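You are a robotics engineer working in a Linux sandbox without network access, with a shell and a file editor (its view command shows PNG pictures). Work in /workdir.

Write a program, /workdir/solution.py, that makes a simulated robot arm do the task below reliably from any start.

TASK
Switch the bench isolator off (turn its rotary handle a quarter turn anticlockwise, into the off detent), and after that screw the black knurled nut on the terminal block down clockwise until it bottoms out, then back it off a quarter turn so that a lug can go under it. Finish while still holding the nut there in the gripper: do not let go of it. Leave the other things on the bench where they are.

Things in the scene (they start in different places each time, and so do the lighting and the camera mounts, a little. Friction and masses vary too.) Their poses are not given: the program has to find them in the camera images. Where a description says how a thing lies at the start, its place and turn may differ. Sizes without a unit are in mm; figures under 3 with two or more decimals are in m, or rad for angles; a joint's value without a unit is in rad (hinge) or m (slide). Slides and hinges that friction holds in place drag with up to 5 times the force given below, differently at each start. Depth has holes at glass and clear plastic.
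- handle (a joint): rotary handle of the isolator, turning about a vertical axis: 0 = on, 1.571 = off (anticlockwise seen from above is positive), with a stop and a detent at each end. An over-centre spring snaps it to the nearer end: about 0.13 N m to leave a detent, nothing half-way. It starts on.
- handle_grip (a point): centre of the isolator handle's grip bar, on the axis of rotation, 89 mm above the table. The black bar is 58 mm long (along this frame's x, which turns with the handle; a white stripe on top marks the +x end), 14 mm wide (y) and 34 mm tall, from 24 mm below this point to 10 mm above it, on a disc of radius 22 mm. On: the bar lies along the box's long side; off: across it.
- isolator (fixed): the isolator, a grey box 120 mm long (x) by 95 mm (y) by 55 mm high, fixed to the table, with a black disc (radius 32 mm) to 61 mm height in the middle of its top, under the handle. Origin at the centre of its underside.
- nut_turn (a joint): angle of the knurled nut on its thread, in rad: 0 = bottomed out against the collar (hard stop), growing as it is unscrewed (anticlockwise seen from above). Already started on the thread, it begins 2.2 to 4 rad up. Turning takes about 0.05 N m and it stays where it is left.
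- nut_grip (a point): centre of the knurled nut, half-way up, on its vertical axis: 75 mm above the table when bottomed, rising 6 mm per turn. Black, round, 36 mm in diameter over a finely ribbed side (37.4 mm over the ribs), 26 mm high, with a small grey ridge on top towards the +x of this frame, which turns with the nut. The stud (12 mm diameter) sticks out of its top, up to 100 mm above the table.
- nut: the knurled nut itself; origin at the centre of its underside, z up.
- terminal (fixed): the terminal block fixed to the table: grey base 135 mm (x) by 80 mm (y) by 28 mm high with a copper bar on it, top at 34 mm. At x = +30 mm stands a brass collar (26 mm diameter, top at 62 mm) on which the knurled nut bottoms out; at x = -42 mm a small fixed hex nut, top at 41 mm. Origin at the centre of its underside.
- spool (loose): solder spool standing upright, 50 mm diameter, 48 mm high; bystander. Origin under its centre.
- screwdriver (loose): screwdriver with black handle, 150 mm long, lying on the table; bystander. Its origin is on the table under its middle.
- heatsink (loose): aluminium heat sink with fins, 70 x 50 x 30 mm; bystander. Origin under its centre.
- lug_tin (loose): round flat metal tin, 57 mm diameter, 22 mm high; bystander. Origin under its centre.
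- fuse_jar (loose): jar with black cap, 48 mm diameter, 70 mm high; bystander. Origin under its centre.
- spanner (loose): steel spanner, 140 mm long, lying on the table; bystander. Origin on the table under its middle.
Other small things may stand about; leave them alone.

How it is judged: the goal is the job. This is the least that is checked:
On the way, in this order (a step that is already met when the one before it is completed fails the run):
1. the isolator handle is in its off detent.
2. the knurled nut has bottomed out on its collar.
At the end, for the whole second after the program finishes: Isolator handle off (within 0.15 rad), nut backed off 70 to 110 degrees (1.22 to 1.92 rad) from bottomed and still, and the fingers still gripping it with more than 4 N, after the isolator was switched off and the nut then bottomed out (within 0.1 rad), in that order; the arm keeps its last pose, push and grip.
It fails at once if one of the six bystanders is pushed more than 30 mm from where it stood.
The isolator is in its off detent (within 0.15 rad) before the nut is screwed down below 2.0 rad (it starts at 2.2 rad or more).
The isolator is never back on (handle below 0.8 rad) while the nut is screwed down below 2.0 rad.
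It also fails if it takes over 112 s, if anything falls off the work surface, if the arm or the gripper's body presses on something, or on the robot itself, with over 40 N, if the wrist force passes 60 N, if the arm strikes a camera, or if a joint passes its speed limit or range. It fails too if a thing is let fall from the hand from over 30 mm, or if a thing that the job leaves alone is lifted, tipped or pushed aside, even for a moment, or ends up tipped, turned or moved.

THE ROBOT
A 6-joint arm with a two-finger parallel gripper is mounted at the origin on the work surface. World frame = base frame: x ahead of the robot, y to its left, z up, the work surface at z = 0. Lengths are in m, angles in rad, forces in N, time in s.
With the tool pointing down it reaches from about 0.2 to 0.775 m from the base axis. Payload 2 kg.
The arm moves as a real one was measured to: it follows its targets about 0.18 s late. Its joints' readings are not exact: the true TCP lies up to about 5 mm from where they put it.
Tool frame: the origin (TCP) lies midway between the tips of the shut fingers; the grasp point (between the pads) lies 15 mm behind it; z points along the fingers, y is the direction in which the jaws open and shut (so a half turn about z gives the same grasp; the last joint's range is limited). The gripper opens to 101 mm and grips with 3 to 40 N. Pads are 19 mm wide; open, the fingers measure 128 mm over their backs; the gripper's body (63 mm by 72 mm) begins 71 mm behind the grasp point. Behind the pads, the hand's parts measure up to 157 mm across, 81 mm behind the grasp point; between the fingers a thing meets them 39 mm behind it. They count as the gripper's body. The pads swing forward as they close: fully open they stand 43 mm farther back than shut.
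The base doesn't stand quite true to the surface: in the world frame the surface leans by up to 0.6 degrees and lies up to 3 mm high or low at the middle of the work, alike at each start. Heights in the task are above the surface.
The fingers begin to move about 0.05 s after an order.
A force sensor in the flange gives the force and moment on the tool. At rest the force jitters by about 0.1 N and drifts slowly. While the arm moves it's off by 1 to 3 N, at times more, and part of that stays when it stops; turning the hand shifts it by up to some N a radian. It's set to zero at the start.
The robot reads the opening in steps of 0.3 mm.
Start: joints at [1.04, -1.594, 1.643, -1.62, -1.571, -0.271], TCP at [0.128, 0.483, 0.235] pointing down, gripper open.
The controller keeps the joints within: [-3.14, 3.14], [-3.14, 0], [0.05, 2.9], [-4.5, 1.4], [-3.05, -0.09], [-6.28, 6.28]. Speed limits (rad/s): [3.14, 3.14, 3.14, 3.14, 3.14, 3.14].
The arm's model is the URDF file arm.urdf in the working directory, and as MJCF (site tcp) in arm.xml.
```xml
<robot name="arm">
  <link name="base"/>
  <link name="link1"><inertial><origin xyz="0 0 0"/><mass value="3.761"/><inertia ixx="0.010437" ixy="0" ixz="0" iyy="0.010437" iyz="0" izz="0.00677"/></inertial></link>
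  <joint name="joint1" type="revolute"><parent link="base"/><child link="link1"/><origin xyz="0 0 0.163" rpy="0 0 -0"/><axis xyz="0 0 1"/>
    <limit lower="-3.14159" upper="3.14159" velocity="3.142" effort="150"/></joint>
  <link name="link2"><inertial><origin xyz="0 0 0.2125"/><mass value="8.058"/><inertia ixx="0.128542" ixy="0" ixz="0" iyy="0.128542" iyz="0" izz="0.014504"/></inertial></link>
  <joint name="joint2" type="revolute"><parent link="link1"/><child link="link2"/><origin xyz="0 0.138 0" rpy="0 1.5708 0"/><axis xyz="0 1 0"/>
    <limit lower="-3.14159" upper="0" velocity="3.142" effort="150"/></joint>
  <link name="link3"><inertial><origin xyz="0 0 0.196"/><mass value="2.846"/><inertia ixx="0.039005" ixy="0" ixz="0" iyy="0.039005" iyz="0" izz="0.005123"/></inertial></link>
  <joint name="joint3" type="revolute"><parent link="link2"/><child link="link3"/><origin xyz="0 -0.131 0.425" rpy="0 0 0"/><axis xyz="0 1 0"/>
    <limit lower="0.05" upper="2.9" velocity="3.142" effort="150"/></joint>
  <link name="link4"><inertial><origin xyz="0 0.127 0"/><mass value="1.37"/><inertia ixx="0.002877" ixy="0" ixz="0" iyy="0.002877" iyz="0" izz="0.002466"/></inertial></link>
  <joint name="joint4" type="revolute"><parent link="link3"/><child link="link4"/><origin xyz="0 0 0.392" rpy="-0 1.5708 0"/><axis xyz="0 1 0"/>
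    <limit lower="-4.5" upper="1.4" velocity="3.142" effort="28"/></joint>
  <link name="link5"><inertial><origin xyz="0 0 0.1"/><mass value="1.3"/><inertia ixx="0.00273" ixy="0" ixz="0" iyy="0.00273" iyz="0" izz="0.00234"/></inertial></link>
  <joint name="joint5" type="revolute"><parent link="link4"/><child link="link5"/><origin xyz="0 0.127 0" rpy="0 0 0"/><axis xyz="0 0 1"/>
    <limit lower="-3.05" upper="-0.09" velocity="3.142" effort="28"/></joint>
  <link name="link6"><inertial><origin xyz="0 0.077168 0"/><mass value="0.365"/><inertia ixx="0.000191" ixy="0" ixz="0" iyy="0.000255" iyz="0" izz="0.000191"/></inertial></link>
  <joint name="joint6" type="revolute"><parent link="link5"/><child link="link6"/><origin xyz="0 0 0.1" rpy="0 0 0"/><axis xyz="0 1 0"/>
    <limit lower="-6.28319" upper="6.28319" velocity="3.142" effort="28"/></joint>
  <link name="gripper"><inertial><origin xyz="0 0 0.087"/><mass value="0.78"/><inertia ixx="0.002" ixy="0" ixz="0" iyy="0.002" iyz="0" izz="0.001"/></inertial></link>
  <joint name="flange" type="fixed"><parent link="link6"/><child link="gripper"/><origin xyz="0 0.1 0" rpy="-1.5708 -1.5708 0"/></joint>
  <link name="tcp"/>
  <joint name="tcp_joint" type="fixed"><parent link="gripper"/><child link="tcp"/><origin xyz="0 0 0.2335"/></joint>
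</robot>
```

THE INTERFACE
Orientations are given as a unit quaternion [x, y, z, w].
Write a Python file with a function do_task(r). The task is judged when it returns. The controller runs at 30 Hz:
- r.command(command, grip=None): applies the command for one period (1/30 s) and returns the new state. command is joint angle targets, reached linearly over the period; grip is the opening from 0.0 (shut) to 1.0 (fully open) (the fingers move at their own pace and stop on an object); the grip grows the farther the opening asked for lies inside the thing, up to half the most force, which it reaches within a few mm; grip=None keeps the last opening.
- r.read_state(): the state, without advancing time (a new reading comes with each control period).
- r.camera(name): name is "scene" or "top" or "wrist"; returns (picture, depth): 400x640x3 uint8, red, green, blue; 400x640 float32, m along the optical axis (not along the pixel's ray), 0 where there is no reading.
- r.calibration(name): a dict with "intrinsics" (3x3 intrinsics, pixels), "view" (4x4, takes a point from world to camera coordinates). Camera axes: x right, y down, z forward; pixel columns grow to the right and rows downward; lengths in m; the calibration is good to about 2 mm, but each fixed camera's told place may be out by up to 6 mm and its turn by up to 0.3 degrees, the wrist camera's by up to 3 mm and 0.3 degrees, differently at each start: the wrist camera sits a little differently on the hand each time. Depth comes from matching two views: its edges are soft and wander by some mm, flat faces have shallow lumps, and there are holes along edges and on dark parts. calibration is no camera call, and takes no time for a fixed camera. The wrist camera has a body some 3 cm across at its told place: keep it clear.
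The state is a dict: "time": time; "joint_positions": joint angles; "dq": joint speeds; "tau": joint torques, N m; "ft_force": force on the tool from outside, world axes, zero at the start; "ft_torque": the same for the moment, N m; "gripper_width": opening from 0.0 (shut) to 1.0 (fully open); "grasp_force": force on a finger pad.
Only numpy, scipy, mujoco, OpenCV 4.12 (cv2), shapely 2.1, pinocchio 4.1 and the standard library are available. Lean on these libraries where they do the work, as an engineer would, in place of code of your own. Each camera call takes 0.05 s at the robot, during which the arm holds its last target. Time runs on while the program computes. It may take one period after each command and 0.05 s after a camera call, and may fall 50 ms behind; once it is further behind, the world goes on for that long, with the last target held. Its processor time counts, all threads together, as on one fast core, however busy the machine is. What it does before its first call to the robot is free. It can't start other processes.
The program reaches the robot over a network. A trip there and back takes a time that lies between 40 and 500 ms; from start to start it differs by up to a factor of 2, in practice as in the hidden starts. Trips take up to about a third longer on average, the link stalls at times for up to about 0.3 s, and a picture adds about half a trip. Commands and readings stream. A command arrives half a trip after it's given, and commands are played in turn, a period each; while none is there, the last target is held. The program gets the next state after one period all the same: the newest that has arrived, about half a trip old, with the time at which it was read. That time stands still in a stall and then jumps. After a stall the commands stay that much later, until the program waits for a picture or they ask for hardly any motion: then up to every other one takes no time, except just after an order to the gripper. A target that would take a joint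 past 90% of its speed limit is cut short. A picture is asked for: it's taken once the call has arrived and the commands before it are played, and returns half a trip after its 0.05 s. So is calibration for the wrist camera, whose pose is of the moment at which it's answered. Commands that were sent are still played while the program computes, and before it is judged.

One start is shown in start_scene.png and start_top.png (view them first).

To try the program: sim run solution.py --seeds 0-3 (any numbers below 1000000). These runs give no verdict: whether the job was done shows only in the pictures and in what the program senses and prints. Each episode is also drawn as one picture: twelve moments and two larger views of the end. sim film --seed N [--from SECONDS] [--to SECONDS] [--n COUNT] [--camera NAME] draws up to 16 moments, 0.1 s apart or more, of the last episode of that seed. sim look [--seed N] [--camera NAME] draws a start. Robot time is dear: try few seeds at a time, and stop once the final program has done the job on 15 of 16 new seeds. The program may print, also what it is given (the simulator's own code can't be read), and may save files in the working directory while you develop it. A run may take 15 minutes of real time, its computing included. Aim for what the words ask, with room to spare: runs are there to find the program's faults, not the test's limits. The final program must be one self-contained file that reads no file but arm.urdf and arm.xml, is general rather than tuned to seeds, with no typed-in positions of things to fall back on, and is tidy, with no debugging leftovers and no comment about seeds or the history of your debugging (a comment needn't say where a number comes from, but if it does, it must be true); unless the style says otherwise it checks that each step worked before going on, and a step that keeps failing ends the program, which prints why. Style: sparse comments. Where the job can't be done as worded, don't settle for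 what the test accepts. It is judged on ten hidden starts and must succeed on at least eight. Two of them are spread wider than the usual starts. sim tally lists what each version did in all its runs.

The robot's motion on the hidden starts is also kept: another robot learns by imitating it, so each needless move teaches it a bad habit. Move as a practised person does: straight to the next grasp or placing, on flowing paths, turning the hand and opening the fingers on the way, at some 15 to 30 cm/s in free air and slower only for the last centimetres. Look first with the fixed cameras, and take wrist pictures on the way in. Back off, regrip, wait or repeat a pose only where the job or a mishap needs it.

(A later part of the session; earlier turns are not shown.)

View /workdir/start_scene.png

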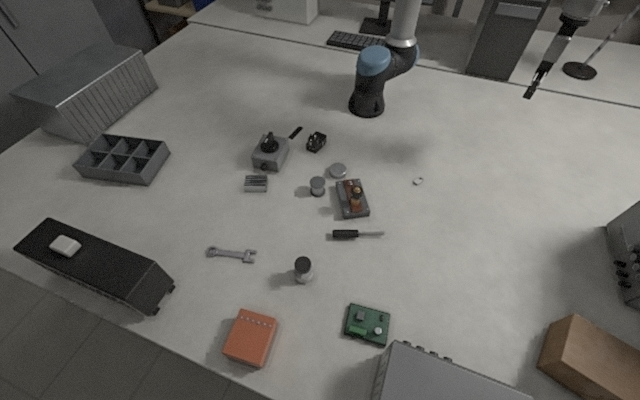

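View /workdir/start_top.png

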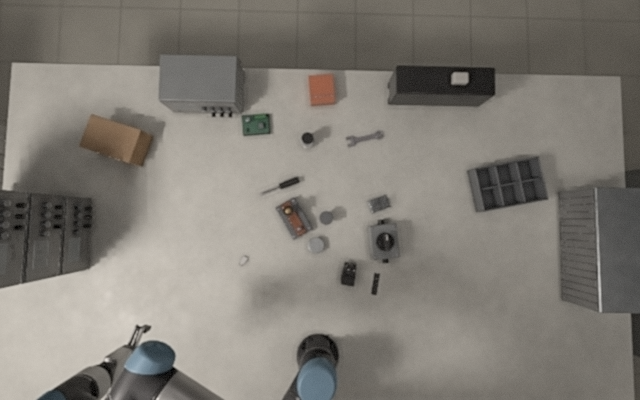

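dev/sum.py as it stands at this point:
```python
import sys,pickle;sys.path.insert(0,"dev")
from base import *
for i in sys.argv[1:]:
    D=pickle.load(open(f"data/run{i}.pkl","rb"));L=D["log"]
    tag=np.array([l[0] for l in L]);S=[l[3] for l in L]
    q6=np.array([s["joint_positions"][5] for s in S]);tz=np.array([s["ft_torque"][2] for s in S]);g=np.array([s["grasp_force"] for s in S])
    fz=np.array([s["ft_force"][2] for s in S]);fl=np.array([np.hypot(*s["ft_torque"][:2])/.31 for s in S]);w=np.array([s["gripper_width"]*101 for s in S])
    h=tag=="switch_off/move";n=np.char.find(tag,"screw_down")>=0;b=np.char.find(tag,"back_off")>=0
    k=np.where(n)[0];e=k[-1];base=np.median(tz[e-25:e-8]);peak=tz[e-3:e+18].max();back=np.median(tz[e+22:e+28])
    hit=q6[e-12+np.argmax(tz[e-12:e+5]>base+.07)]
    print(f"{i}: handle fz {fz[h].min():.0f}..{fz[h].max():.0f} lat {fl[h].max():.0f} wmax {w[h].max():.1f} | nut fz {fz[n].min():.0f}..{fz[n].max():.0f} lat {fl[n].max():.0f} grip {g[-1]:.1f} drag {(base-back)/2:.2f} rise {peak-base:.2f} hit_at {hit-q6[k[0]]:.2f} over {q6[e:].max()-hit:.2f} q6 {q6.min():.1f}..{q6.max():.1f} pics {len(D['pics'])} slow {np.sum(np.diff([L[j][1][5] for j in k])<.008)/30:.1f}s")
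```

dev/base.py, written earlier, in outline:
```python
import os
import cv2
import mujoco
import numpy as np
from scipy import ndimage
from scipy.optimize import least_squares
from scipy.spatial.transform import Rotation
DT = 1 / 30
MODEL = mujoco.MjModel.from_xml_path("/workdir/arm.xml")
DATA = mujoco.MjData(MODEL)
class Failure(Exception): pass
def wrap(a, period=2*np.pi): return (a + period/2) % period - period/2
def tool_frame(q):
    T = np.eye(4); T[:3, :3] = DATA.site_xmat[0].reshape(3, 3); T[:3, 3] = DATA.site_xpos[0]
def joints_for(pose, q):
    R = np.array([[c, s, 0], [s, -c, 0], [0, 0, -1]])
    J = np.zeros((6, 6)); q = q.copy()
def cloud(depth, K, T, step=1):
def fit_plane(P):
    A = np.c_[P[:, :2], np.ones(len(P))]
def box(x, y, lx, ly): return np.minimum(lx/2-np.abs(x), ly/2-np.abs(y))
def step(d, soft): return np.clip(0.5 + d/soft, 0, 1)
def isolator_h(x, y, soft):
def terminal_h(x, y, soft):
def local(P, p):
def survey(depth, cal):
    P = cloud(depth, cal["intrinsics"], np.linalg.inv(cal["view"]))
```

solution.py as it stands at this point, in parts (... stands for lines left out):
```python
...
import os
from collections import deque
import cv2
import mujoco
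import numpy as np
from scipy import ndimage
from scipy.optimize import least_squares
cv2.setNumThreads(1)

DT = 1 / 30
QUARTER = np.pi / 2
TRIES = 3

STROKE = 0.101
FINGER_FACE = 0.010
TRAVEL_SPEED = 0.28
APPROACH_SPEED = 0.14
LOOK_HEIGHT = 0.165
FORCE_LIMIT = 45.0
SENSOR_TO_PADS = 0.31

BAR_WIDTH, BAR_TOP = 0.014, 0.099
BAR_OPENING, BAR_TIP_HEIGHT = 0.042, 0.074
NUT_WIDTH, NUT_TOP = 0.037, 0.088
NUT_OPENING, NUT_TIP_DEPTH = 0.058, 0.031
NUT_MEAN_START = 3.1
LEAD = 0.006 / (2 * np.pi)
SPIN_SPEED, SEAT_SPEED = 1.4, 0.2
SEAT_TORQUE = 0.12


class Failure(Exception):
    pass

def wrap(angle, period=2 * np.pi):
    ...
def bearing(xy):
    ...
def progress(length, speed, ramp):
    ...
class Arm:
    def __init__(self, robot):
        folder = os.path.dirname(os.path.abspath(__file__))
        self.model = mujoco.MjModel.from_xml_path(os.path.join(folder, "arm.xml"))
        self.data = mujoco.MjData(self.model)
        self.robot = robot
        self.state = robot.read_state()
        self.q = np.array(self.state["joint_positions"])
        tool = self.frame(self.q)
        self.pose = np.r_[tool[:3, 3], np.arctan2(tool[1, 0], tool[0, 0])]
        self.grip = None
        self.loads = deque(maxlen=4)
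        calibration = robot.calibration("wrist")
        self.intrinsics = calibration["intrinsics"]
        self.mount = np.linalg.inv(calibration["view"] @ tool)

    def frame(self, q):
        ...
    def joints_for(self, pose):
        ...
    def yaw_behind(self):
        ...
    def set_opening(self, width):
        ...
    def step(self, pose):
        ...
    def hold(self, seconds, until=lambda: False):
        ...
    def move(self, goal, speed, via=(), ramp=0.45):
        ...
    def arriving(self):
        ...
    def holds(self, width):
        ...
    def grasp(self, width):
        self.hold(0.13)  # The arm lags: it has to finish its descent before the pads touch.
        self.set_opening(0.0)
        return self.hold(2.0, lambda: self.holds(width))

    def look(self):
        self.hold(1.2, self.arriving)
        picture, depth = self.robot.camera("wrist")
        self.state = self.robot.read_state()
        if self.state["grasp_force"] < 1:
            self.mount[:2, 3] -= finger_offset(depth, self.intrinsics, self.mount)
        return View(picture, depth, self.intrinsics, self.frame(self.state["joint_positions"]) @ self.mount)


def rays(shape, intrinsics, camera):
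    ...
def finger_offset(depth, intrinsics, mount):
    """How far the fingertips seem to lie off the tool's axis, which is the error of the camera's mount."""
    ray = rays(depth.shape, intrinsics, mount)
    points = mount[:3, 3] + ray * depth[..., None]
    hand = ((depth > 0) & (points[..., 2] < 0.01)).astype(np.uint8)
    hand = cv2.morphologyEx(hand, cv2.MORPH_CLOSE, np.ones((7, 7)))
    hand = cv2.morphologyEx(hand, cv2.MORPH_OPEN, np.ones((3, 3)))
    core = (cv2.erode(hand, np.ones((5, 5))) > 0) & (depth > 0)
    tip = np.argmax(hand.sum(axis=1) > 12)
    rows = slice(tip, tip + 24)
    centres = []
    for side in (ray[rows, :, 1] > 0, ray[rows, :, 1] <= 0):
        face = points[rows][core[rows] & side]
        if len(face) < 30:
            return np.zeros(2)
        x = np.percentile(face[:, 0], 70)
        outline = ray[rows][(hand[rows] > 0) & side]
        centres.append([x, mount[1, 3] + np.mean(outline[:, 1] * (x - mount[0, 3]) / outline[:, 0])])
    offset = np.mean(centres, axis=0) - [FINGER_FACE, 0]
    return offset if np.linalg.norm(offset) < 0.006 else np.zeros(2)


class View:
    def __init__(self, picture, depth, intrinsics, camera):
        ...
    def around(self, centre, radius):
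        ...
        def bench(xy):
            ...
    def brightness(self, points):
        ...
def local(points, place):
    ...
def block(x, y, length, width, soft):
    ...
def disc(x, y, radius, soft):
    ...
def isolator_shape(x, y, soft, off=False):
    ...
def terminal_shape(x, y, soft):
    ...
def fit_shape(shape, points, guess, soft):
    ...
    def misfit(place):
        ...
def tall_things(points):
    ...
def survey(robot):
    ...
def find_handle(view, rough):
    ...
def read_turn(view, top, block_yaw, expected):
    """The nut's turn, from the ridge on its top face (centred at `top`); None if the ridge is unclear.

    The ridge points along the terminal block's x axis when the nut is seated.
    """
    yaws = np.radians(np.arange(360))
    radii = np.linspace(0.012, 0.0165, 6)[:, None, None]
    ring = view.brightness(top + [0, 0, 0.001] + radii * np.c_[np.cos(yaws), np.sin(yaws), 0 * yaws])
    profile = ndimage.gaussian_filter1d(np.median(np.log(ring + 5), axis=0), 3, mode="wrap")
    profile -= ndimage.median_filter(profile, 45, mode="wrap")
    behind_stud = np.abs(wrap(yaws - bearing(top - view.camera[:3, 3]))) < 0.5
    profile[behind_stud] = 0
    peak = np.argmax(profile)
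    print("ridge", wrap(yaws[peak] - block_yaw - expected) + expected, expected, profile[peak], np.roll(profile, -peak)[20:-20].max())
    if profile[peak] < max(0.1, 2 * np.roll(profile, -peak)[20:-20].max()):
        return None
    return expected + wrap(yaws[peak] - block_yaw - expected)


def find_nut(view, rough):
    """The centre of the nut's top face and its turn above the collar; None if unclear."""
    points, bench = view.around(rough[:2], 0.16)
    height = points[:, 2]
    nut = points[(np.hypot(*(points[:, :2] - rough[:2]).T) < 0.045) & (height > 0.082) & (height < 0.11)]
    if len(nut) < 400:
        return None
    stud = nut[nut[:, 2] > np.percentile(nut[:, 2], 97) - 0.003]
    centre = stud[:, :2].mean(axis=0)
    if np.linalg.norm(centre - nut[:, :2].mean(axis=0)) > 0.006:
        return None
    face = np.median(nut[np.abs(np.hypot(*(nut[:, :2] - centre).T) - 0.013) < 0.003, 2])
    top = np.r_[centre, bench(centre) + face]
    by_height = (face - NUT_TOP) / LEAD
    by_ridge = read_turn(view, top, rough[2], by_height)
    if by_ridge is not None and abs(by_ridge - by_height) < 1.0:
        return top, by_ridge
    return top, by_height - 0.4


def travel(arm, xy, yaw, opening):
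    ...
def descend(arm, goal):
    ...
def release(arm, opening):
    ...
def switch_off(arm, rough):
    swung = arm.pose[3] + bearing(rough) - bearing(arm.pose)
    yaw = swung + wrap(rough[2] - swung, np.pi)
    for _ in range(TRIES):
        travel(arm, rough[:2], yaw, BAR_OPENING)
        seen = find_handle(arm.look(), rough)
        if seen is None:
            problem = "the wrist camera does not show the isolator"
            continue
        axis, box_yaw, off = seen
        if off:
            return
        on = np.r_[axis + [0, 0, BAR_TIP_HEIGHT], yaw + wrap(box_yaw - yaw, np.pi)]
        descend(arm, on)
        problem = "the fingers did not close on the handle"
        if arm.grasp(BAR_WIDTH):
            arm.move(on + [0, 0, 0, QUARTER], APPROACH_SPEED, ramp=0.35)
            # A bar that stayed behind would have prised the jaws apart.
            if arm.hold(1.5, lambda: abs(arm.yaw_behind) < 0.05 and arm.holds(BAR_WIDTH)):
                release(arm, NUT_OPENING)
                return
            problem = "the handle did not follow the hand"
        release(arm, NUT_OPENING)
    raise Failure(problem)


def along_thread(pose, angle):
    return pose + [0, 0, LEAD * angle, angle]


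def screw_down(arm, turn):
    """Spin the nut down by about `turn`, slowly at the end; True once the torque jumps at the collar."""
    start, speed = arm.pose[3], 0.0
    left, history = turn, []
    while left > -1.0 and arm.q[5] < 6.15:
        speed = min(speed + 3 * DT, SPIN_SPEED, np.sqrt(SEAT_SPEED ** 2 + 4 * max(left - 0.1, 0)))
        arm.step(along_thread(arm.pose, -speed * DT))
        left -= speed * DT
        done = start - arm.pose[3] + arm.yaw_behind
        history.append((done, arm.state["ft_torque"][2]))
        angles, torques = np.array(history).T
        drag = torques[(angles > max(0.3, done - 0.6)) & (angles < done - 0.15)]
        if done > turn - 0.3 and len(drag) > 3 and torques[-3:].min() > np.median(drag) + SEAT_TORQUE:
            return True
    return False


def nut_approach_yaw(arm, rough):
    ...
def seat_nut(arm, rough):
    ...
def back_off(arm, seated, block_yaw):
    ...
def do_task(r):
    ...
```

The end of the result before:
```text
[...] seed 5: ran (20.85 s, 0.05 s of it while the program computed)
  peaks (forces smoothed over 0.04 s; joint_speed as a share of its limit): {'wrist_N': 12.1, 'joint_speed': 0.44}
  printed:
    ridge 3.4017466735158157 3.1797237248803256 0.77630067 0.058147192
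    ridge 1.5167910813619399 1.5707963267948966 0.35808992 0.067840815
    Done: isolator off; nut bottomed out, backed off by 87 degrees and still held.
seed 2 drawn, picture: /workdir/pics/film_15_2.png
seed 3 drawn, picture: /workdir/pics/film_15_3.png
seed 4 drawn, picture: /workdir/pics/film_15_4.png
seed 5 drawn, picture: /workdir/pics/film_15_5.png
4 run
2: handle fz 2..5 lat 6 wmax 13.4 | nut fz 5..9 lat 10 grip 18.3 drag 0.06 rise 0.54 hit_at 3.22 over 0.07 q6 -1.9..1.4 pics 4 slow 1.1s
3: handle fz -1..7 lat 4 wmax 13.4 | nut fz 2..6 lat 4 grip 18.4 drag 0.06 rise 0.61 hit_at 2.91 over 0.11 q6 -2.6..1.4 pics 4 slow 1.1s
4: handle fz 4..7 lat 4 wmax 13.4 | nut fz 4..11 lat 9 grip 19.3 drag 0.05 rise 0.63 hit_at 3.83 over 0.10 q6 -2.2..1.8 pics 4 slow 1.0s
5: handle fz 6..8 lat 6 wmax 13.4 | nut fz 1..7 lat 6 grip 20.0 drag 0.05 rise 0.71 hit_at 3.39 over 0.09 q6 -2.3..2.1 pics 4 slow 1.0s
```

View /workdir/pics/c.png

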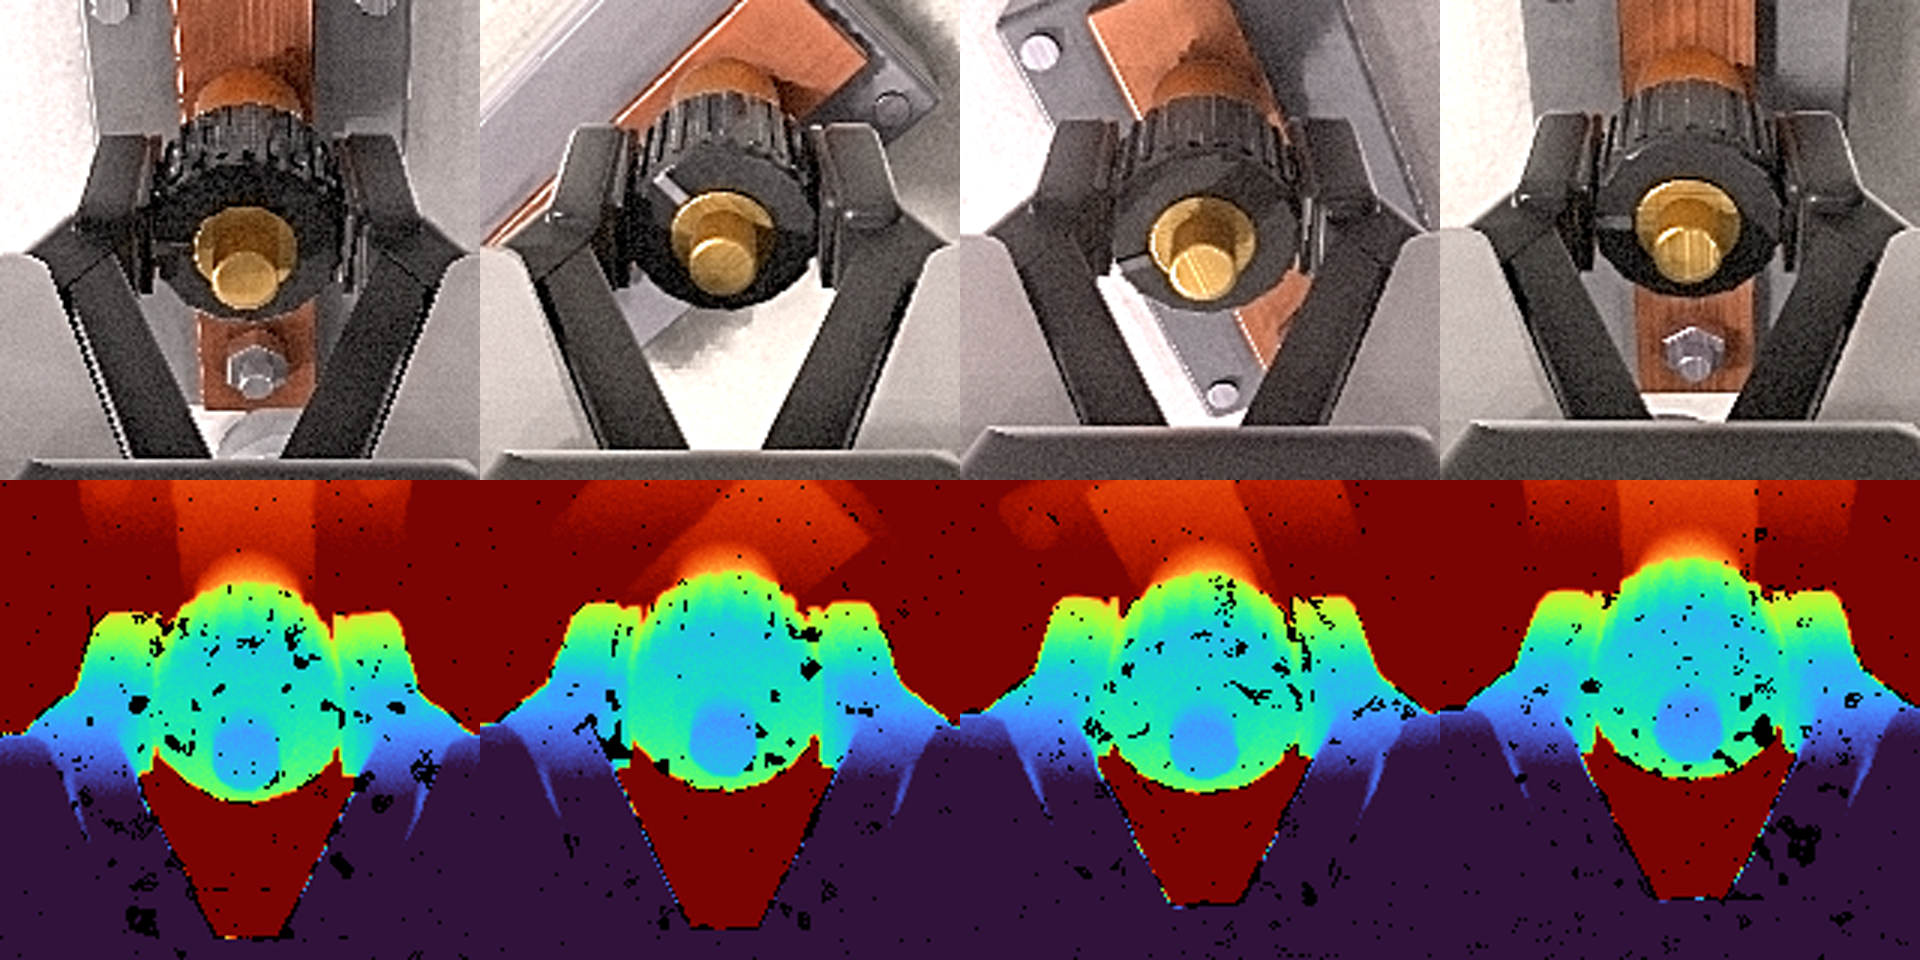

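```bash
cd /workdir; python - <<'E'
s=open("solution.py").read()
def rep(a,b):
    global s
    assert s.count(a)==1,a
    s=s.replace(a,b)
rep("import os\n","")
rep('''        folder = os.path.dirname(os.path.abspath(__file__))
        self.model = mujoco.MjModel.from_xml_path(os.path.join(folder, "arm.xml"))
''','''        self.model = mujoco.MjModel.from_xml_path("arm.xml")
''')
rep("FINGER_FACE = 0.010\n","FINGER_HALF_WIDTH = 0.010\n")
rep("[FINGER_FACE, 0]","[FINGER_HALF_WIDTH, 0]")
rep("APPROACH_SPEED = 0.14","APPROACH_SPEED = 0.17")
rep("SPIN_SPEED, SEAT_SPEED = 1.4, 0.2","SPIN_SPEED, SEAT_SPEED = 1.4, 0.16")
rep("max(left - 0.1, 0)","max(left - 0.07, 0)")
rep("self.hold(0.13)","self.hold(0.17)")
rep("self.hold(2.0, lambda","self.hold(WAIT_LIMIT, lambda")
rep("self.hold(1.2, self.arriving)","self.hold(WAIT_LIMIT, self.arriving)")
rep("arm.hold(1.5, lambda","arm.hold(WAIT_LIMIT, lambda")
rep("TRIES = 3\n","TRIES = 3\nWAIT_LIMIT = 2.0\n")
rep('''    hand = ((depth > 0) & (points[..., 2] < 0.01)).astype(np.uint8)
''','''    hand = ((depth > 0) & (np.abs(points - [0, 0, -0.05]) < [0.03, 0.08, 0.06]).all(axis=-1)).astype(np.uint8)
''')
rep('''    print("ridge", wrap(yaws[peak] - block_yaw - expected) + expected, expected, profile[peak], np.roll(profile, -peak)[20:-20].max())
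''','')
rep("max(0.1, 2 * np.roll","max(0.18, 2 * np.roll")
rep("np.log(ring + 5)","np.log(ring + 10)")
rep('''    return top, by_height - 0.4
''','''    return top, by_height - 0.4  # The height is a rough guide, so slow down early.
''')
rep('''def screw_down(''','''def twist(arm, goal):
    arm.move(goal, APPROACH_SPEED, ramp=0.35)


def screw_down(''') if 0 else None
open("solution.py","w").write(s)
E
cat > dev/fault.py <<'E'


_n = {}
def _once(name):
    _n[name] = _n.get(name, 0) + 1
    return _n[name]
_fh, _fn, _g, _sd, _at, _rt = find_handle, find_nut, Arm.grasp, screw_down, along_thread, read_turn
def find_handle(*a):
    r = _fh(*a); print("handle", r); return None if _once("h") == 1 else r
def find_nut(*a):
    r = _fn(*a); print("nut", r); return r
def read_turn(*a):
    r = _rt(*a); print("  ridge", r); return r
def _grasp(self, w):
    ok = _g(self, w); return ok and _once("g") != 1
Arm.grasp = _grasp
def screw_down(arm, turn):
    global SEAT_TORQUE
    SEAT_TORQUE = 9
    return _sd(arm, 0.6 if _once("s") == 1 else turn)
def along_thread(pose, angle):
    return _at(pose, angle * 0.6 if angle > 1.5 and _once("b") == 1 else angle)
E
cat solution.py dev/fault.py > faulty.py; sim run faulty.py --seeds 6
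cat > dev/f2.py <<'E'


def read_turn(*a): return None
E
cat solution.py dev/f2.py dev/tail.py > blind.py; sim run blind.py --seeds 7 | tee dev/out.txt; awk '/^seed [0-9]+:/{s=$2; sub(":","",s)} /LOG/{print "mv " $2 " data/run" s ".pkl"}' dev/out.txt | sh; python dev/sum.py 7
```

```text
seed 6: ran (40.1 s)
  peaks (forces smoothed over 0.04 s; joint_speed as a share of its limit): {'wrist_N': 11.51, 'joint_speed': 0.44}
  printed:
    handle (array([ 0.42155971,  0.13859563, -0.00444781]), np.float64(0.027054881394518525), np.False_)
    handle (array([ 0.42130812,  0.13872782, -0.00445325]), np.float64(0.026918681495584663), np.False_)
    handle (array([ 0.42143627,  0.13865737, -0.00425179]), np.float64(0.02927741108436774), np.False_)
      ridge 2.3348788866946073
    nut (array([ 0.56155187, -0.13984852,  0.08809638]), np.float64(2.3348788866946073))
      ridge 0.7640825598997107
      ridge 0.6942693898199371
    nut (array([ 0.56135351, -0.13973406,  0.08657873]), np.float64(0.6942693898199371))
      ridge 0.031044274062092647
      ridge 0.9386154850991435
      ridge 1.532027430777216
    Done: isolator off; nut bottomed out, backed off by 88 degrees and still held.
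seed 6 drawn, picture: /workdir/pics/film_16_6.png
1 run
seed 7: ran (22.98 s, 0.05 s of it while the program computed)
  peaks (forces smoothed over 0.04 s; joint_speed as a share of its limit): {'wrist_N': 9.32, 'joint_speed': 0.44}
  printed:
    Done: isolator off; nut bottomed out, backed off by a quarter turn of the hand (its ridge could not be read) and still held.
    LOG /workdir/data/r6283696.pkl
seed 7 drawn, picture: /workdir/pics/film_17_7.png
1 run
7: handle fz 3..8 lat 4 wmax 13.4 | nut fz 4..7 lat 7 grip 18.6 drag 0.05 rise 0.55 hit_at 2.76 over 0.07 q6 -2.2..0.9 pics 4 slow 2.9s
```

View /workdir/pics/film_16_6.png

```bash
cd /workdir; cat > dev/t4.py <<'E'
import sys,pickle;sys.path.insert(0,"dev")
from base import *
D=pickle.load(open(f"data/run{sys.argv[1]}.pkl","rb"));L=D["log"]
P=np.array([tool_frame(l[1])[:3,3] for l in L]);t=np.array([l[3]["time"] for l in L]);v=np.r_[0,np.linalg.norm(np.diff(P,axis=0),axis=1)*30]
import itertools;i=0
for k,g in itertools.groupby(l[0] for l in L):
    n=len(list(g));print(f"{k:32s} t={t[i]:5.2f} n={n/30:4.2f}s vmax={v[i:i+n].max():.2f}",P[i+n-1].round(3));i+=n
idx=[j for j,l in enumerate(L) if l[0].startswith("seat_nut/travel")]
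for j in idx[::5]: print(((P[j]-P[idx[0]])*1e3).round(),round(v[j],2))
E
python dev/t4.py 7; cat solution.py
```

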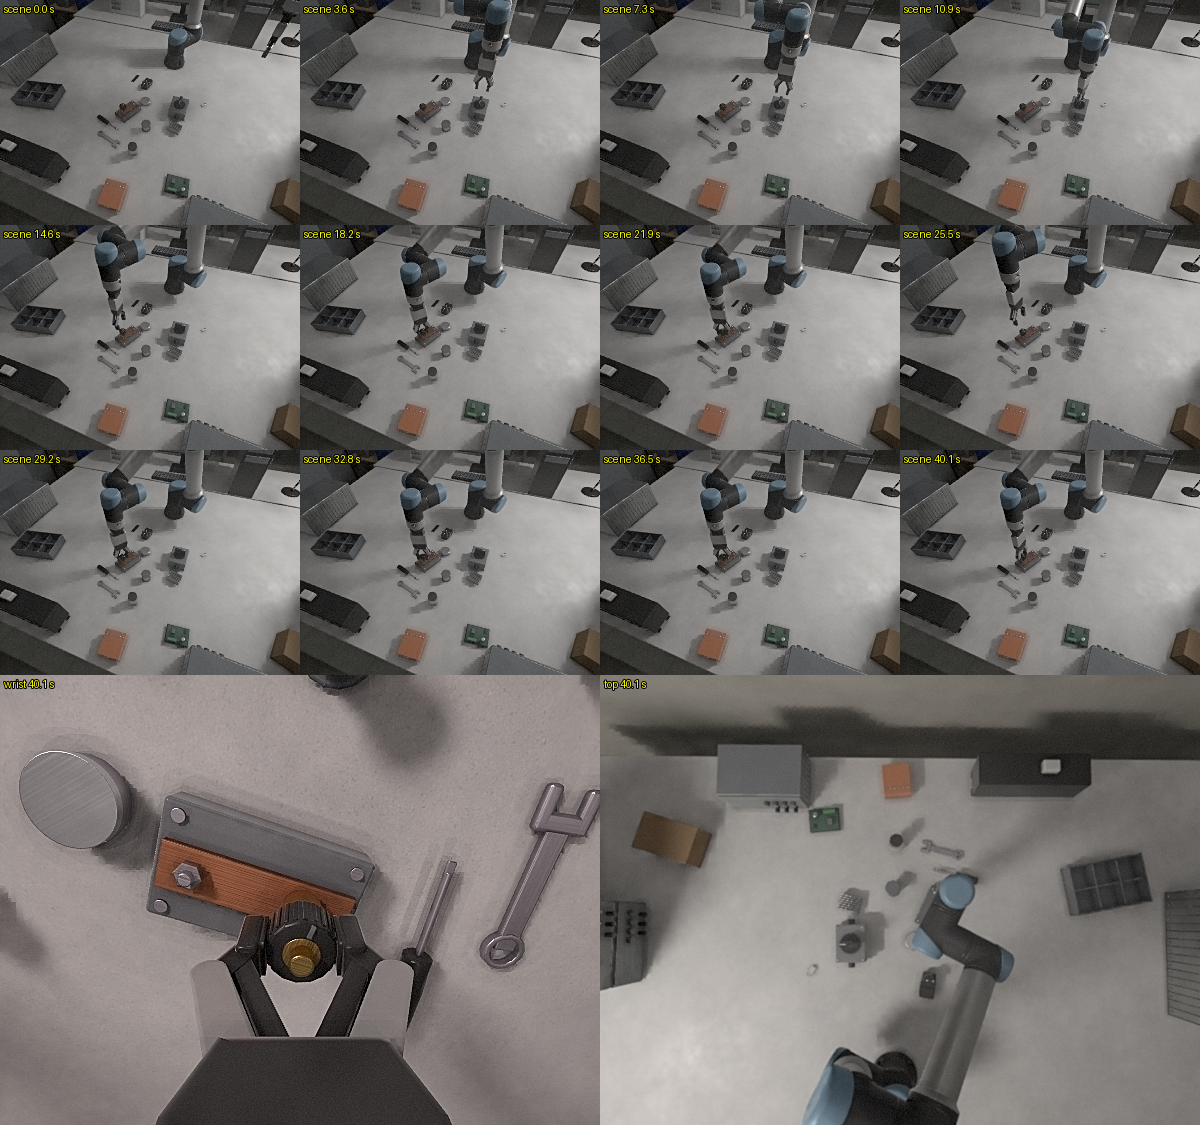

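```text
switch_off/travel/move           t= 0.68 n=3.40s vmax=0.28 [ 0.419 -0.245  0.165]
switch_off/look/hold             t= 4.08 n=0.47s vmax=0.00 [ 0.419 -0.245  0.165]
switch_off/descend/move          t= 4.95 n=0.93s vmax=0.16 [ 0.414 -0.241  0.07 ]
switch_off/grasp/hold            t= 5.87 n=0.73s vmax=0.00 [ 0.414 -0.241  0.07 ]
switch_off/move                  t= 6.57 n=1.50s vmax=0.00 [ 0.414 -0.241  0.07 ]
switch_off/hold                  t= 8.12 n=0.37s vmax=0.00 [ 0.414 -0.241  0.07 ]
switch_off/release/hold          t= 8.48 n=0.13s vmax=0.00 [ 0.414 -0.241  0.07 ]
seat_nut/travel/move             t= 8.61 n=3.07s vmax=0.28 [0.569 0.393 0.165]
seat_nut/look/hold               t=11.68 n=0.53s vmax=0.00 [0.569 0.393 0.165]
seat_nut/descend/move            t=12.64 n=1.03s vmax=0.16 [0.568 0.391 0.053]
seat_nut/grasp/hold              t=13.69 n=0.67s vmax=0.00 [0.568 0.391 0.053]
seat_nut/screw_down              t=14.33 n=4.97s vmax=0.00 [0.568 0.391 0.05 ]
back_off/move                    t=19.31 n=1.50s vmax=0.00 [0.568 0.391 0.052]
back_off/look/hold               t=20.82 n=0.40s vmax=0.00 [0.568 0.391 0.052]
[0. 0. 0.] 0.0
[-0.  0.  6.] 0.07
[ 1.  2. 30.] 0.2
[ 6. 26. 62.] 0.28
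[17. 68. 79.] 0.28
[ 28. 113.  87.] 0.28
[ 39. 158.  91.] 0.28
[ 50. 203.  94.] 0.28
[ 61. 248.  95.] 0.28
[ 72. 293.  96.] 0.28
[ 83. 338.  97.] 0.28
[ 94. 384.  97.] 0.28
[105. 429.  96.] 0.28
[116. 474.  96.] 0.28
[127. 519.  96.] 0.28
[138. 564.  95.] 0.28
[148. 605.  95.] 0.22
[153. 629.  95.] 0.09
[155. 634.  95.] 0.01
"""Switch the isolator off, seat the knurled nut, back it off a quarter turn and keep hold of it.

The hand always points down, so a pose is (x, y, z, yaw) of the TCP.
"""
from collections import deque

import cv2
import mujoco
import numpy as np
from scipy import ndimage
from scipy.optimize import least_squares

cv2.setNumThreads(1)

DT = 1 / 30
QUARTER = np.pi / 2
TRIES = 3
WAIT_LIMIT = 2.0

STROKE = 0.101
FINGER_HALF_WIDTH = 0.010
TRAVEL_SPEED = 0.28
APPROACH_SPEED = 0.17
LOOK_HEIGHT = 0.165
FORCE_LIMIT = 45.0
SENSOR_TO_PADS = 0.31

BAR_WIDTH, BAR_TOP = 0.014, 0.099
BAR_OPENING, BAR_TIP_HEIGHT = 0.042, 0.074
NUT_WIDTH, NUT_TOP = 0.037, 0.088
NUT_OPENING, NUT_TIP_DEPTH = 0.058, 0.031
NUT_MEAN_START = 3.1
LEAD = 0.006 / (2 * np.pi)
SPIN_SPEED, SEAT_SPEED = 1.4, 0.16
SEAT_TORQUE = 0.12


class Failure(Exception):
    pass


def wrap(angle, period=2 * np.pi):
    return (angle + period / 2) % period - period / 2


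def bearing(xy):
    return np.arctan2(xy[1], xy[0])


def progress(length, speed, ramp):
    """Fractions of a move, one per period: cosine ramps on both sides of a steady speed."""
    n = int(np.ceil(max(length / speed + ramp, 2 * ramp) / DT))
    t = (np.arange(n) + 0.5) * DT
    rate = 1 - np.cos(np.pi * np.minimum(np.minimum(t, n * DT - t) / ramp, 1))
    return np.cumsum(rate) / rate.sum()


class Arm:
    def __init__(self, robot):
        self.model = mujoco.MjModel.from_xml_path("arm.xml")
        self.data = mujoco.MjData(self.model)
        self.robot = robot
        self.state = robot.read_state()
        self.q = np.array(self.state["joint_positions"])
        tool = self.frame(self.q)
        self.pose = np.r_[tool[:3, 3], np.arctan2(tool[1, 0], tool[0, 0])]
        self.grip = None
        self.loads = deque(maxlen=4)
        calibration = robot.calibration("wrist")
        self.intrinsics = calibration["intrinsics"]
        self.mount = np.linalg.inv(calibration["view"] @ tool)

    def frame(self, q):
        self.data.qpos[:] = q
        mujoco.mj_kinematics(self.model, self.data)
        tool = np.eye(4)
        tool[:3, :3] = self.data.site("tcp").xmat.reshape(3, 3)
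        tool[:3, 3] = self.data.site("tcp").xpos
        return tool

    def joints_for(self, pose):
        c, s = np.cos(pose[3]), np.sin(pose[3])
        rotation = np.array([[c, s, 0], [s, -c, 0], [0, 0, -1]])
        q, jacobian = self.q.copy(), np.zeros((6, 6))
        for _ in range(20):
            tool = self.frame(q)
            error = np.r_[pose[:3] - tool[:3, 3], cv2.Rodrigues(rotation @ tool[:3, :3].T)[0].ravel()]
            if np.abs(error).max() < 2e-5:
                return q
            mujoco.mj_comPos(self.model, self.data)
            mujoco.mj_jacSite(self.model, self.data, jacobian[:3], jacobian[3:], self.model.site("tcp").id)
            q += np.linalg.solve(jacobian, error)
        raise Failure(f"{np.round(pose[:3], 3)} is out of reach")

    @property
    def yaw_behind(self):
        """Commanded yaw minus the newest measured yaw."""
        lag = self.q - self.state["joint_positions"]
        return lag[0] - lag[5]

    def set_opening(self, width):
        self.grip = width / STROKE

    def step(self, pose):
        self.q = self.joints_for(pose)
        self.pose = np.array(pose)
        self.state = self.robot.command(self.q, self.grip)
        # The sideways load is taken from the moment, which drifts less than the force as the hand turns.
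        sideways = np.linalg.norm(self.state["ft_torque"][:2]) / SENSOR_TO_PADS
        self.loads.append(np.hypot(sideways, self.state["ft_force"][2]))
        if min(self.loads) > FORCE_LIMIT:
            raise Failure("the hand is pressing too hard on something")

    def hold(self, seconds, until=lambda: False):
        for _ in range(round(seconds / DT)):
            if until():
                return True
            self.step(self.pose)
        return until()

    def move(self, goal, speed, via=(), ramp=0.45):
        """Follow a Bezier curve with the control points `via`, turning the hand on the way."""
        start = self.pose
        u = np.linspace(0, 1, 200)[:, None]
        curve = np.array([start[:3], *via, goal[:3]])[:, None] * np.ones_like(u)
        while len(curve) > 1:
            curve = (1 - u) * curve[:-1] + u * curve[1:]
        curve = curve[0]
        arc = np.r_[0, np.cumsum(np.linalg.norm(np.diff(curve, axis=0), axis=1))]
        turn = goal[3] - start[3]
        for f in progress(max(arc[-1], abs(turn) * speed / SPIN_SPEED), speed, ramp):
            self.step(np.r_[[np.interp(f * arc[-1], arc, axis) for axis in curve.T], start[3] + f * turn])

    def arriving(self):
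        """Whether the arm is so near its target that it will be still when a picture is taken."""
        gap = np.linalg.norm(self.frame(self.state["joint_positions"])[:3, 3] - self.pose[:3])
        return gap < 0.003 and abs(self.yaw_behind) < 0.03

    def holds(self, width):
        return self.state["grasp_force"] > 8 and abs(self.state["gripper_width"] * STROKE - width) < 0.004

    def grasp(self, width):
        self.hold(0.17)  # The arm lags: it has to finish its descent before the pads touch.
        self.set_opening(0.0)
        return self.hold(WAIT_LIMIT, lambda: self.holds(width))

    def look(self):
        self.hold(WAIT_LIMIT, self.arriving)
        picture, depth = self.robot.camera("wrist")
        self.state = self.robot.read_state()
        if self.state["grasp_force"] < 1:
            self.mount[:2, 3] -= finger_offset(depth, self.intrinsics, self.mount)
        return View(picture, depth, self.intrinsics, self.frame(self.state["joint_positions"]) @ self.mount)


def rays(shape, intrinsics, camera):
    v, u = np.indices(shape, dtype=np.float32)
    pixels = np.dstack([u, v, np.ones_like(u)])
    return cv2.transform(pixels, camera[:3, :3] @ np.linalg.inv(intrinsics))


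def finger_offset(depth, intrinsics, mount):
    """How far the fingertips seem to lie off the tool's axis, which is the error of the camera's mount."""
    ray = rays(depth.shape, intrinsics, mount)
    points = mount[:3, 3] + ray * depth[..., None]
    hand = ((depth > 0) & (np.abs(points - [0, 0, -0.05]) < [0.03, 0.08, 0.06]).all(axis=-1)).astype(np.uint8)
    hand = cv2.morphologyEx(hand, cv2.MORPH_CLOSE, np.ones((7, 7)))
    hand = cv2.morphologyEx(hand, cv2.MORPH_OPEN, np.ones((3, 3)))
    core = (cv2.erode(hand, np.ones((5, 5))) > 0) & (depth > 0)
    tip = np.argmax(hand.sum(axis=1) > 12)
    rows = slice(tip, tip + 24)
    centres = []
    for side in (ray[rows, :, 1] > 0, ray[rows, :, 1] <= 0):
        face = points[rows][core[rows] & side]
        if len(face) < 30:
            return np.zeros(2)
        x = np.percentile(face[:, 0], 70)
        outline = ray[rows][(hand[rows] > 0) & side]
        centres.append([x, mount[1, 3] + np.mean(outline[:, 1] * (x - mount[0, 3]) / outline[:, 0])])
    offset = np.mean(centres, axis=0) - [FINGER_HALF_WIDTH, 0]
    return offset if np.linalg.norm(offset) < 0.006 else np.zeros(2)


class View:
    def __init__(self, picture, depth, intrinsics, camera):
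        self.picture, self.intrinsics, self.camera = picture, intrinsics, camera
        self.cloud = camera[:3, 3] + (rays(depth.shape, intrinsics, camera) * depth[..., None])[depth > 0]

    def around(self, centre, radius):
        """Points near `centre` as (x, y, height over the bench), and the bench's z as a function of xy."""
        near = self.cloud[np.hypot(*(self.cloud[:, :2] - centre).T) < radius]
        low = near[np.abs(near[:, 2]) < 0.025][::8]
        if len(low) < 200:
            raise Failure("the bench is not in the picture")
        basis = np.c_[low[:, :2], np.ones(len(low))]
        plane = np.array([0, 0, np.median(low[:, 2])])
        for tolerance in (0.012, 0.007, 0.004):
            flat = np.abs(low[:, 2] - basis @ plane) < tolerance
            plane = np.linalg.lstsq(basis[flat], low[flat, 2], rcond=None)[0]

        def bench(xy):
            return xy @ plane[:2] + plane[2]

        near[:, 2] -= bench(near[:, :2])
        return near, bench

    def brightness(self, points):
        pixels = (points - self.camera[:3, 3]) @ self.camera[:3, :3] @ self.intrinsics.T
        grey = cv2.cvtColor(self.picture, cv2.COLOR_RGB2GRAY).astype(np.float32)
        return cv2.remap(grey, (pixels[..., :2] / pixels[..., 2:]).astype(np.float32), None, cv2.INTER_LINEAR)


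def local(points, place):
    c, s = np.cos(place[2]), np.sin(place[2])
    dx, dy = points[:, 0] - place[0], points[:, 1] - place[1]
    return c * dx + s * dy, c * dy - s * dx


def block(x, y, length, width, soft):
    return np.clip(0.5 + np.minimum(length / 2 - np.abs(x), width / 2 - np.abs(y)) / soft, 0, 1)


def disc(x, y, radius, soft):
    return np.clip(0.5 + (radius - np.hypot(x, y)) / soft, 0, 1)


def isolator_shape(x, y, soft, off=False):
    bar = block(y, x, 0.058, BAR_WIDTH, soft) if off else block(x, y, 0.058, BAR_WIDTH, soft)
    hub = np.maximum(0.004 * disc(x, y, 0.022, soft), 0.038 * bar)
    return 0.055 * block(x, y, 0.120, 0.095, soft) + 0.006 * disc(x, y, 0.032, soft) + hub


def terminal_shape(x, y, soft):
    """Heights about the nut's axis."""
    return 0.030 * block(x + 0.030, y, 0.135, 0.080, soft) + 0.062 * disc(x, y, NUT_WIDTH / 2, soft)


def fit_shape(shape, points, guess, soft):
    """The place (x, y, yaw) at which a height model fits best, and the share of its top that agrees."""
    def misfit(place):
        return shape(*local(points, place), soft) - points[:, 2]

    place = least_squares(misfit, guess, loss="soft_l1", f_scale=0.005, x_scale=[1, 1, 20], max_nfev=12).x
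    agree = np.abs(misfit(place))[shape(*local(points, place), soft) > 0.025] < 0.008
    return place, agree.mean() if len(agree) > 100 else 0.0


def tall_things(points):
    tall = points[points[:, 2] > 0.080]
    if not len(tall):
        return
    cells = tuple(((tall[:, :2] - tall[:, :2].min(axis=0)) / 0.006).astype(int).T)
    grid = np.zeros(np.max(cells, axis=1) + 1, bool)
    grid[cells] = True
    labels, count = ndimage.label(grid, np.ones((3, 3)))
    for label in range(1, count + 1):
        blob = tall[labels[cells] == label]
        if len(blob) >= 12 and np.ptp(blob[:, :2], axis=0).max() < 0.08 and np.median(blob[:, 2]) < 0.11:
            yield blob[:, :2].mean(axis=0)


def survey(robot):
    """Rough places of the isolator and of the nut's axis, from the fixed cameras."""
    shapes = {"isolator": isolator_shape, "terminal block": terminal_shape}
    found = {name: (None, 0.5) for name in shapes}
    for camera in ("top", "scene") * 2:
        calibration = robot.calibration(camera)
        view = View(*robot.camera(camera), calibration["intrinsics"], np.linalg.inv(calibration["view"]))
        points, _ = view.around(np.zeros(2), 0.85)
        for centre in tall_things(points):
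            near = points[np.hypot(*(points[:, :2] - centre).T) < 0.11]
            for name, shape in shapes.items():
                guesses = [(*centre, yaw) for yaw in np.arange(0, 2 * np.pi, np.pi / 12)]
                guess = min(guesses, key=lambda g: np.abs(shape(*local(near, g), 0.008) - near[:, 2]).sum())
                found[name] = max(found[name], fit_shape(shape, near, guess, 0.008), key=lambda fit: fit[1])
        missing = [name for name, (place, _) in found.items() if place is None]
        if not missing:
            return [place for place, _ in found.values()]
    raise Failure("the fixed cameras do not show the " + " or the ".join(missing))


def find_handle(view, rough):
    """The handle's axis on the bench, the box's yaw and whether the handle is off; None if unclear."""
    points, bench = view.around(rough[:2], 0.16)
    points = points[(np.hypot(*(points[:, :2] - rough[:2]).T) < 0.10) & (points[:, 2] < 0.11)]
    bar = points[points[:, 2] > BAR_TOP - 0.006]
    if len(bar) < 100:
        return None
    x, y = local(bar, rough)
    off = y.std() > x.std()
    place, share = fit_shape(lambda *args: isolator_shape(*args, off), points[::5],
                             (*bar[:, :2].mean(axis=0), rough[2]), 0.004)
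    return (np.r_[place[:2], bench(place[:2])], place[2], off) if share > 0.7 else None


def read_turn(view, top, block_yaw, expected):
    """The nut's turn, from the ridge on its top face (centred at `top`); None if the ridge is unclear.

    The ridge points along the terminal block's x axis when the nut is seated.
    """
    yaws = np.radians(np.arange(360))
    radii = np.linspace(0.012, 0.0165, 6)[:, None, None]
    ring = view.brightness(top + [0, 0, 0.001] + radii * np.c_[np.cos(yaws), np.sin(yaws), 0 * yaws])
    profile = ndimage.gaussian_filter1d(np.median(np.log(ring + 10), axis=0), 3, mode="wrap")
    profile -= ndimage.median_filter(profile, 45, mode="wrap")
    behind_stud = np.abs(wrap(yaws - bearing(top - view.camera[:3, 3]))) < 0.5
    profile[behind_stud] = 0
    peak = np.argmax(profile)
    if profile[peak] < max(0.18, 2 * np.roll(profile, -peak)[20:-20].max()):
        return None
    return expected + wrap(yaws[peak] - block_yaw - expected)


def find_nut(view, rough):
    """The centre of the nut's top face and its turn above the collar; None if unclear."""
    points, bench = view.around(rough[:2], 0.16)
    height = points[:, 2]
    nut = points[(np.hypot(*(points[:, :2] - rough[:2]).T) < 0.045) & (height > 0.082) & (height < 0.11)]
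    if len(nut) < 400:
        return None
    stud = nut[nut[:, 2] > np.percentile(nut[:, 2], 97) - 0.003]
    centre = stud[:, :2].mean(axis=0)
    if np.linalg.norm(centre - nut[:, :2].mean(axis=0)) > 0.006:
        return None
    face = np.median(nut[np.abs(np.hypot(*(nut[:, :2] - centre).T) - 0.013) < 0.003, 2])
    top = np.r_[centre, bench(centre) + face]
    by_height = (face - NUT_TOP) / LEAD
    by_ridge = read_turn(view, top, rough[2], by_height)
    if by_ridge is not None and abs(by_ridge - by_height) < 1.0:
        return top, by_ridge
    return top, by_height - 0.4  # The height is a rough guide, so slow down early.


def travel(arm, xy, yaw, opening):
    """Go to the looking height over `xy`, rising clear first and keeping away from the base."""
    start, goal = arm.pose[:3], np.r_[xy, LOOK_HEIGHT]
    middle = (start + goal) / 2
    middle[:2] *= max(1, 0.36 / np.linalg.norm(middle[:2]))
    via = [middle]
    if start[2] < LOOK_HEIGHT - 0.02:
        via = [np.r_[start[:2], z] for z in (0.135, 0.18)] + [np.r_[middle[:2], LOOK_HEIGHT]]
    arm.set_opening(opening)
    arm.move(np.r_[goal, yaw], TRAVEL_SPEED, via, ramp=0.55)


def descend(arm, goal):
    arm.move(goal, APPROACH_SPEED, [np.r_[goal[:2], arm.pose[2] - drop] for drop in (0.02, 0.04)], ramp=0.35)


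def release(arm, opening):
    arm.set_opening(opening)
    arm.hold(0.15)


def switch_off(arm, rough):
    swung = arm.pose[3] + bearing(rough) - bearing(arm.pose)
    yaw = swung + wrap(rough[2] - swung, np.pi)
    for _ in range(TRIES):
        travel(arm, rough[:2], yaw, BAR_OPENING)
        seen = find_handle(arm.look(), rough)
        if seen is None:
            problem = "the wrist camera does not show the isolator"
            continue
        axis, box_yaw, off = seen
        if off:
            return
        on = np.r_[axis + [0, 0, BAR_TIP_HEIGHT], yaw + wrap(box_yaw - yaw, np.pi)]
        descend(arm, on)
        problem = "the fingers did not close on the handle"
        if arm.grasp(BAR_WIDTH):
            arm.move(on + [0, 0, 0, QUARTER], APPROACH_SPEED, ramp=0.35)
            # A bar that stayed behind would have prised the jaws apart.
            if arm.hold(WAIT_LIMIT, lambda: abs(arm.yaw_behind) < 0.05 and arm.holds(BAR_WIDTH)):
                release(arm, NUT_OPENING)
                return
            problem = "the handle did not follow the hand"
        release(arm, NUT_OPENING)
    raise Failure(problem)


def along_thread(pose, angle):
    return pose + [0, 0, LEAD * angle, angle]


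def screw_down(arm, turn):
    """Spin the nut down by about `turn`, slowly at the end; True once the torque jumps at the collar."""
    start, speed = arm.pose[3], 0.0
    left, history = turn, []
    while left > -1.0 and arm.q[5] < 6.15:
        speed = min(speed + 3 * DT, SPIN_SPEED, np.sqrt(SEAT_SPEED ** 2 + 4 * max(left - 0.07, 0)))
        arm.step(along_thread(arm.pose, -speed * DT))
        left -= speed * DT
        done = start - arm.pose[3] + arm.yaw_behind
        history.append((done, arm.state["ft_torque"][2]))
        angles, torques = np.array(history).T
        drag = torques[(angles > max(0.3, done - 0.6)) & (angles < done - 0.15)]
        if done > turn - 0.3 and len(drag) > 3 and torques[-3:].min() > np.median(drag) + SEAT_TORQUE:
            return True
    return False


def nut_approach_yaw(arm, rough):
    """The nearest yaw that keeps the ridge on the camera's side of the stud and leaves the wrist room to turn."""
    turns = np.arange(-np.pi, 2 * np.pi, 0.02)
    wrist = arm.q[5] + bearing(rough) - bearing(arm.pose) - turns
    good = (np.abs(wrap(arm.pose[3] + turns - rough[2] - NUT_MEAN_START)) < 1.4) & (wrist < 0.8)
    return arm.pose[3] + min(turns[good], key=abs)


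def seat_nut(arm, rough):
    """Grip the nut and bottom it out; returns the centre of its top face there."""
    yaw = nut_approach_yaw(arm, rough)
    for _ in range(TRIES):
        travel(arm, rough[:2], yaw, NUT_OPENING)
        seen = find_nut(arm.look(), rough)
        if seen is None:
            problem = "the wrist camera does not show the nut"
            continue
        top, turn = seen
        seated = top - [0, 0, LEAD * turn]
        descend(arm, np.r_[top - [0, 0, NUT_TIP_DEPTH], yaw])
        problem = "the fingers did not close on the nut"
        if arm.grasp(NUT_WIDTH):
            if screw_down(arm, turn):
                return seated
            turn = read_turn(arm.look(), seated, rough[2], 0.0)
            if turn is not None and abs(turn) < 0.08:
                return seated
            problem = "the nut did not bottom out"
        release(arm, NUT_OPENING)
    raise Failure(problem)


def back_off(arm, seated, block_yaw):
    """Unscrew the gripped nut to a quarter turn, making up for any slip that the ridge shows."""
    turn = 0.0
    for _ in range(TRIES):
        arm.move(along_thread(arm.pose, QUARTER - turn), APPROACH_SPEED, ramp=0.35)
        turn = read_turn(arm.look(), seated + [0, 0, LEAD * QUARTER], block_yaw, QUARTER)
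        if not arm.holds(NUT_WIDTH):
            raise Failure("the fingers have lost the nut")
        if turn is None or not -0.2 < turn < QUARTER + 0.5:
            return "a quarter turn of the hand (its ridge could not be read)"
        if abs(turn - QUARTER) < 0.17:
            return f"{np.degrees(turn):.0f} degrees"
    raise Failure("the nut keeps slipping in the fingers")


def do_task(r):
    try:
        arm = Arm(r)
        isolator, terminal = survey(r)
        switch_off(arm, isolator)
        seated = seat_nut(arm, terminal)
        amount = back_off(arm, seated, terminal[2])
        print(f"Done: isolator off; nut bottomed out, backed off by {amount} and still held.")
    except Failure as reason:
        print(f"Stopped: {reason}.")
```

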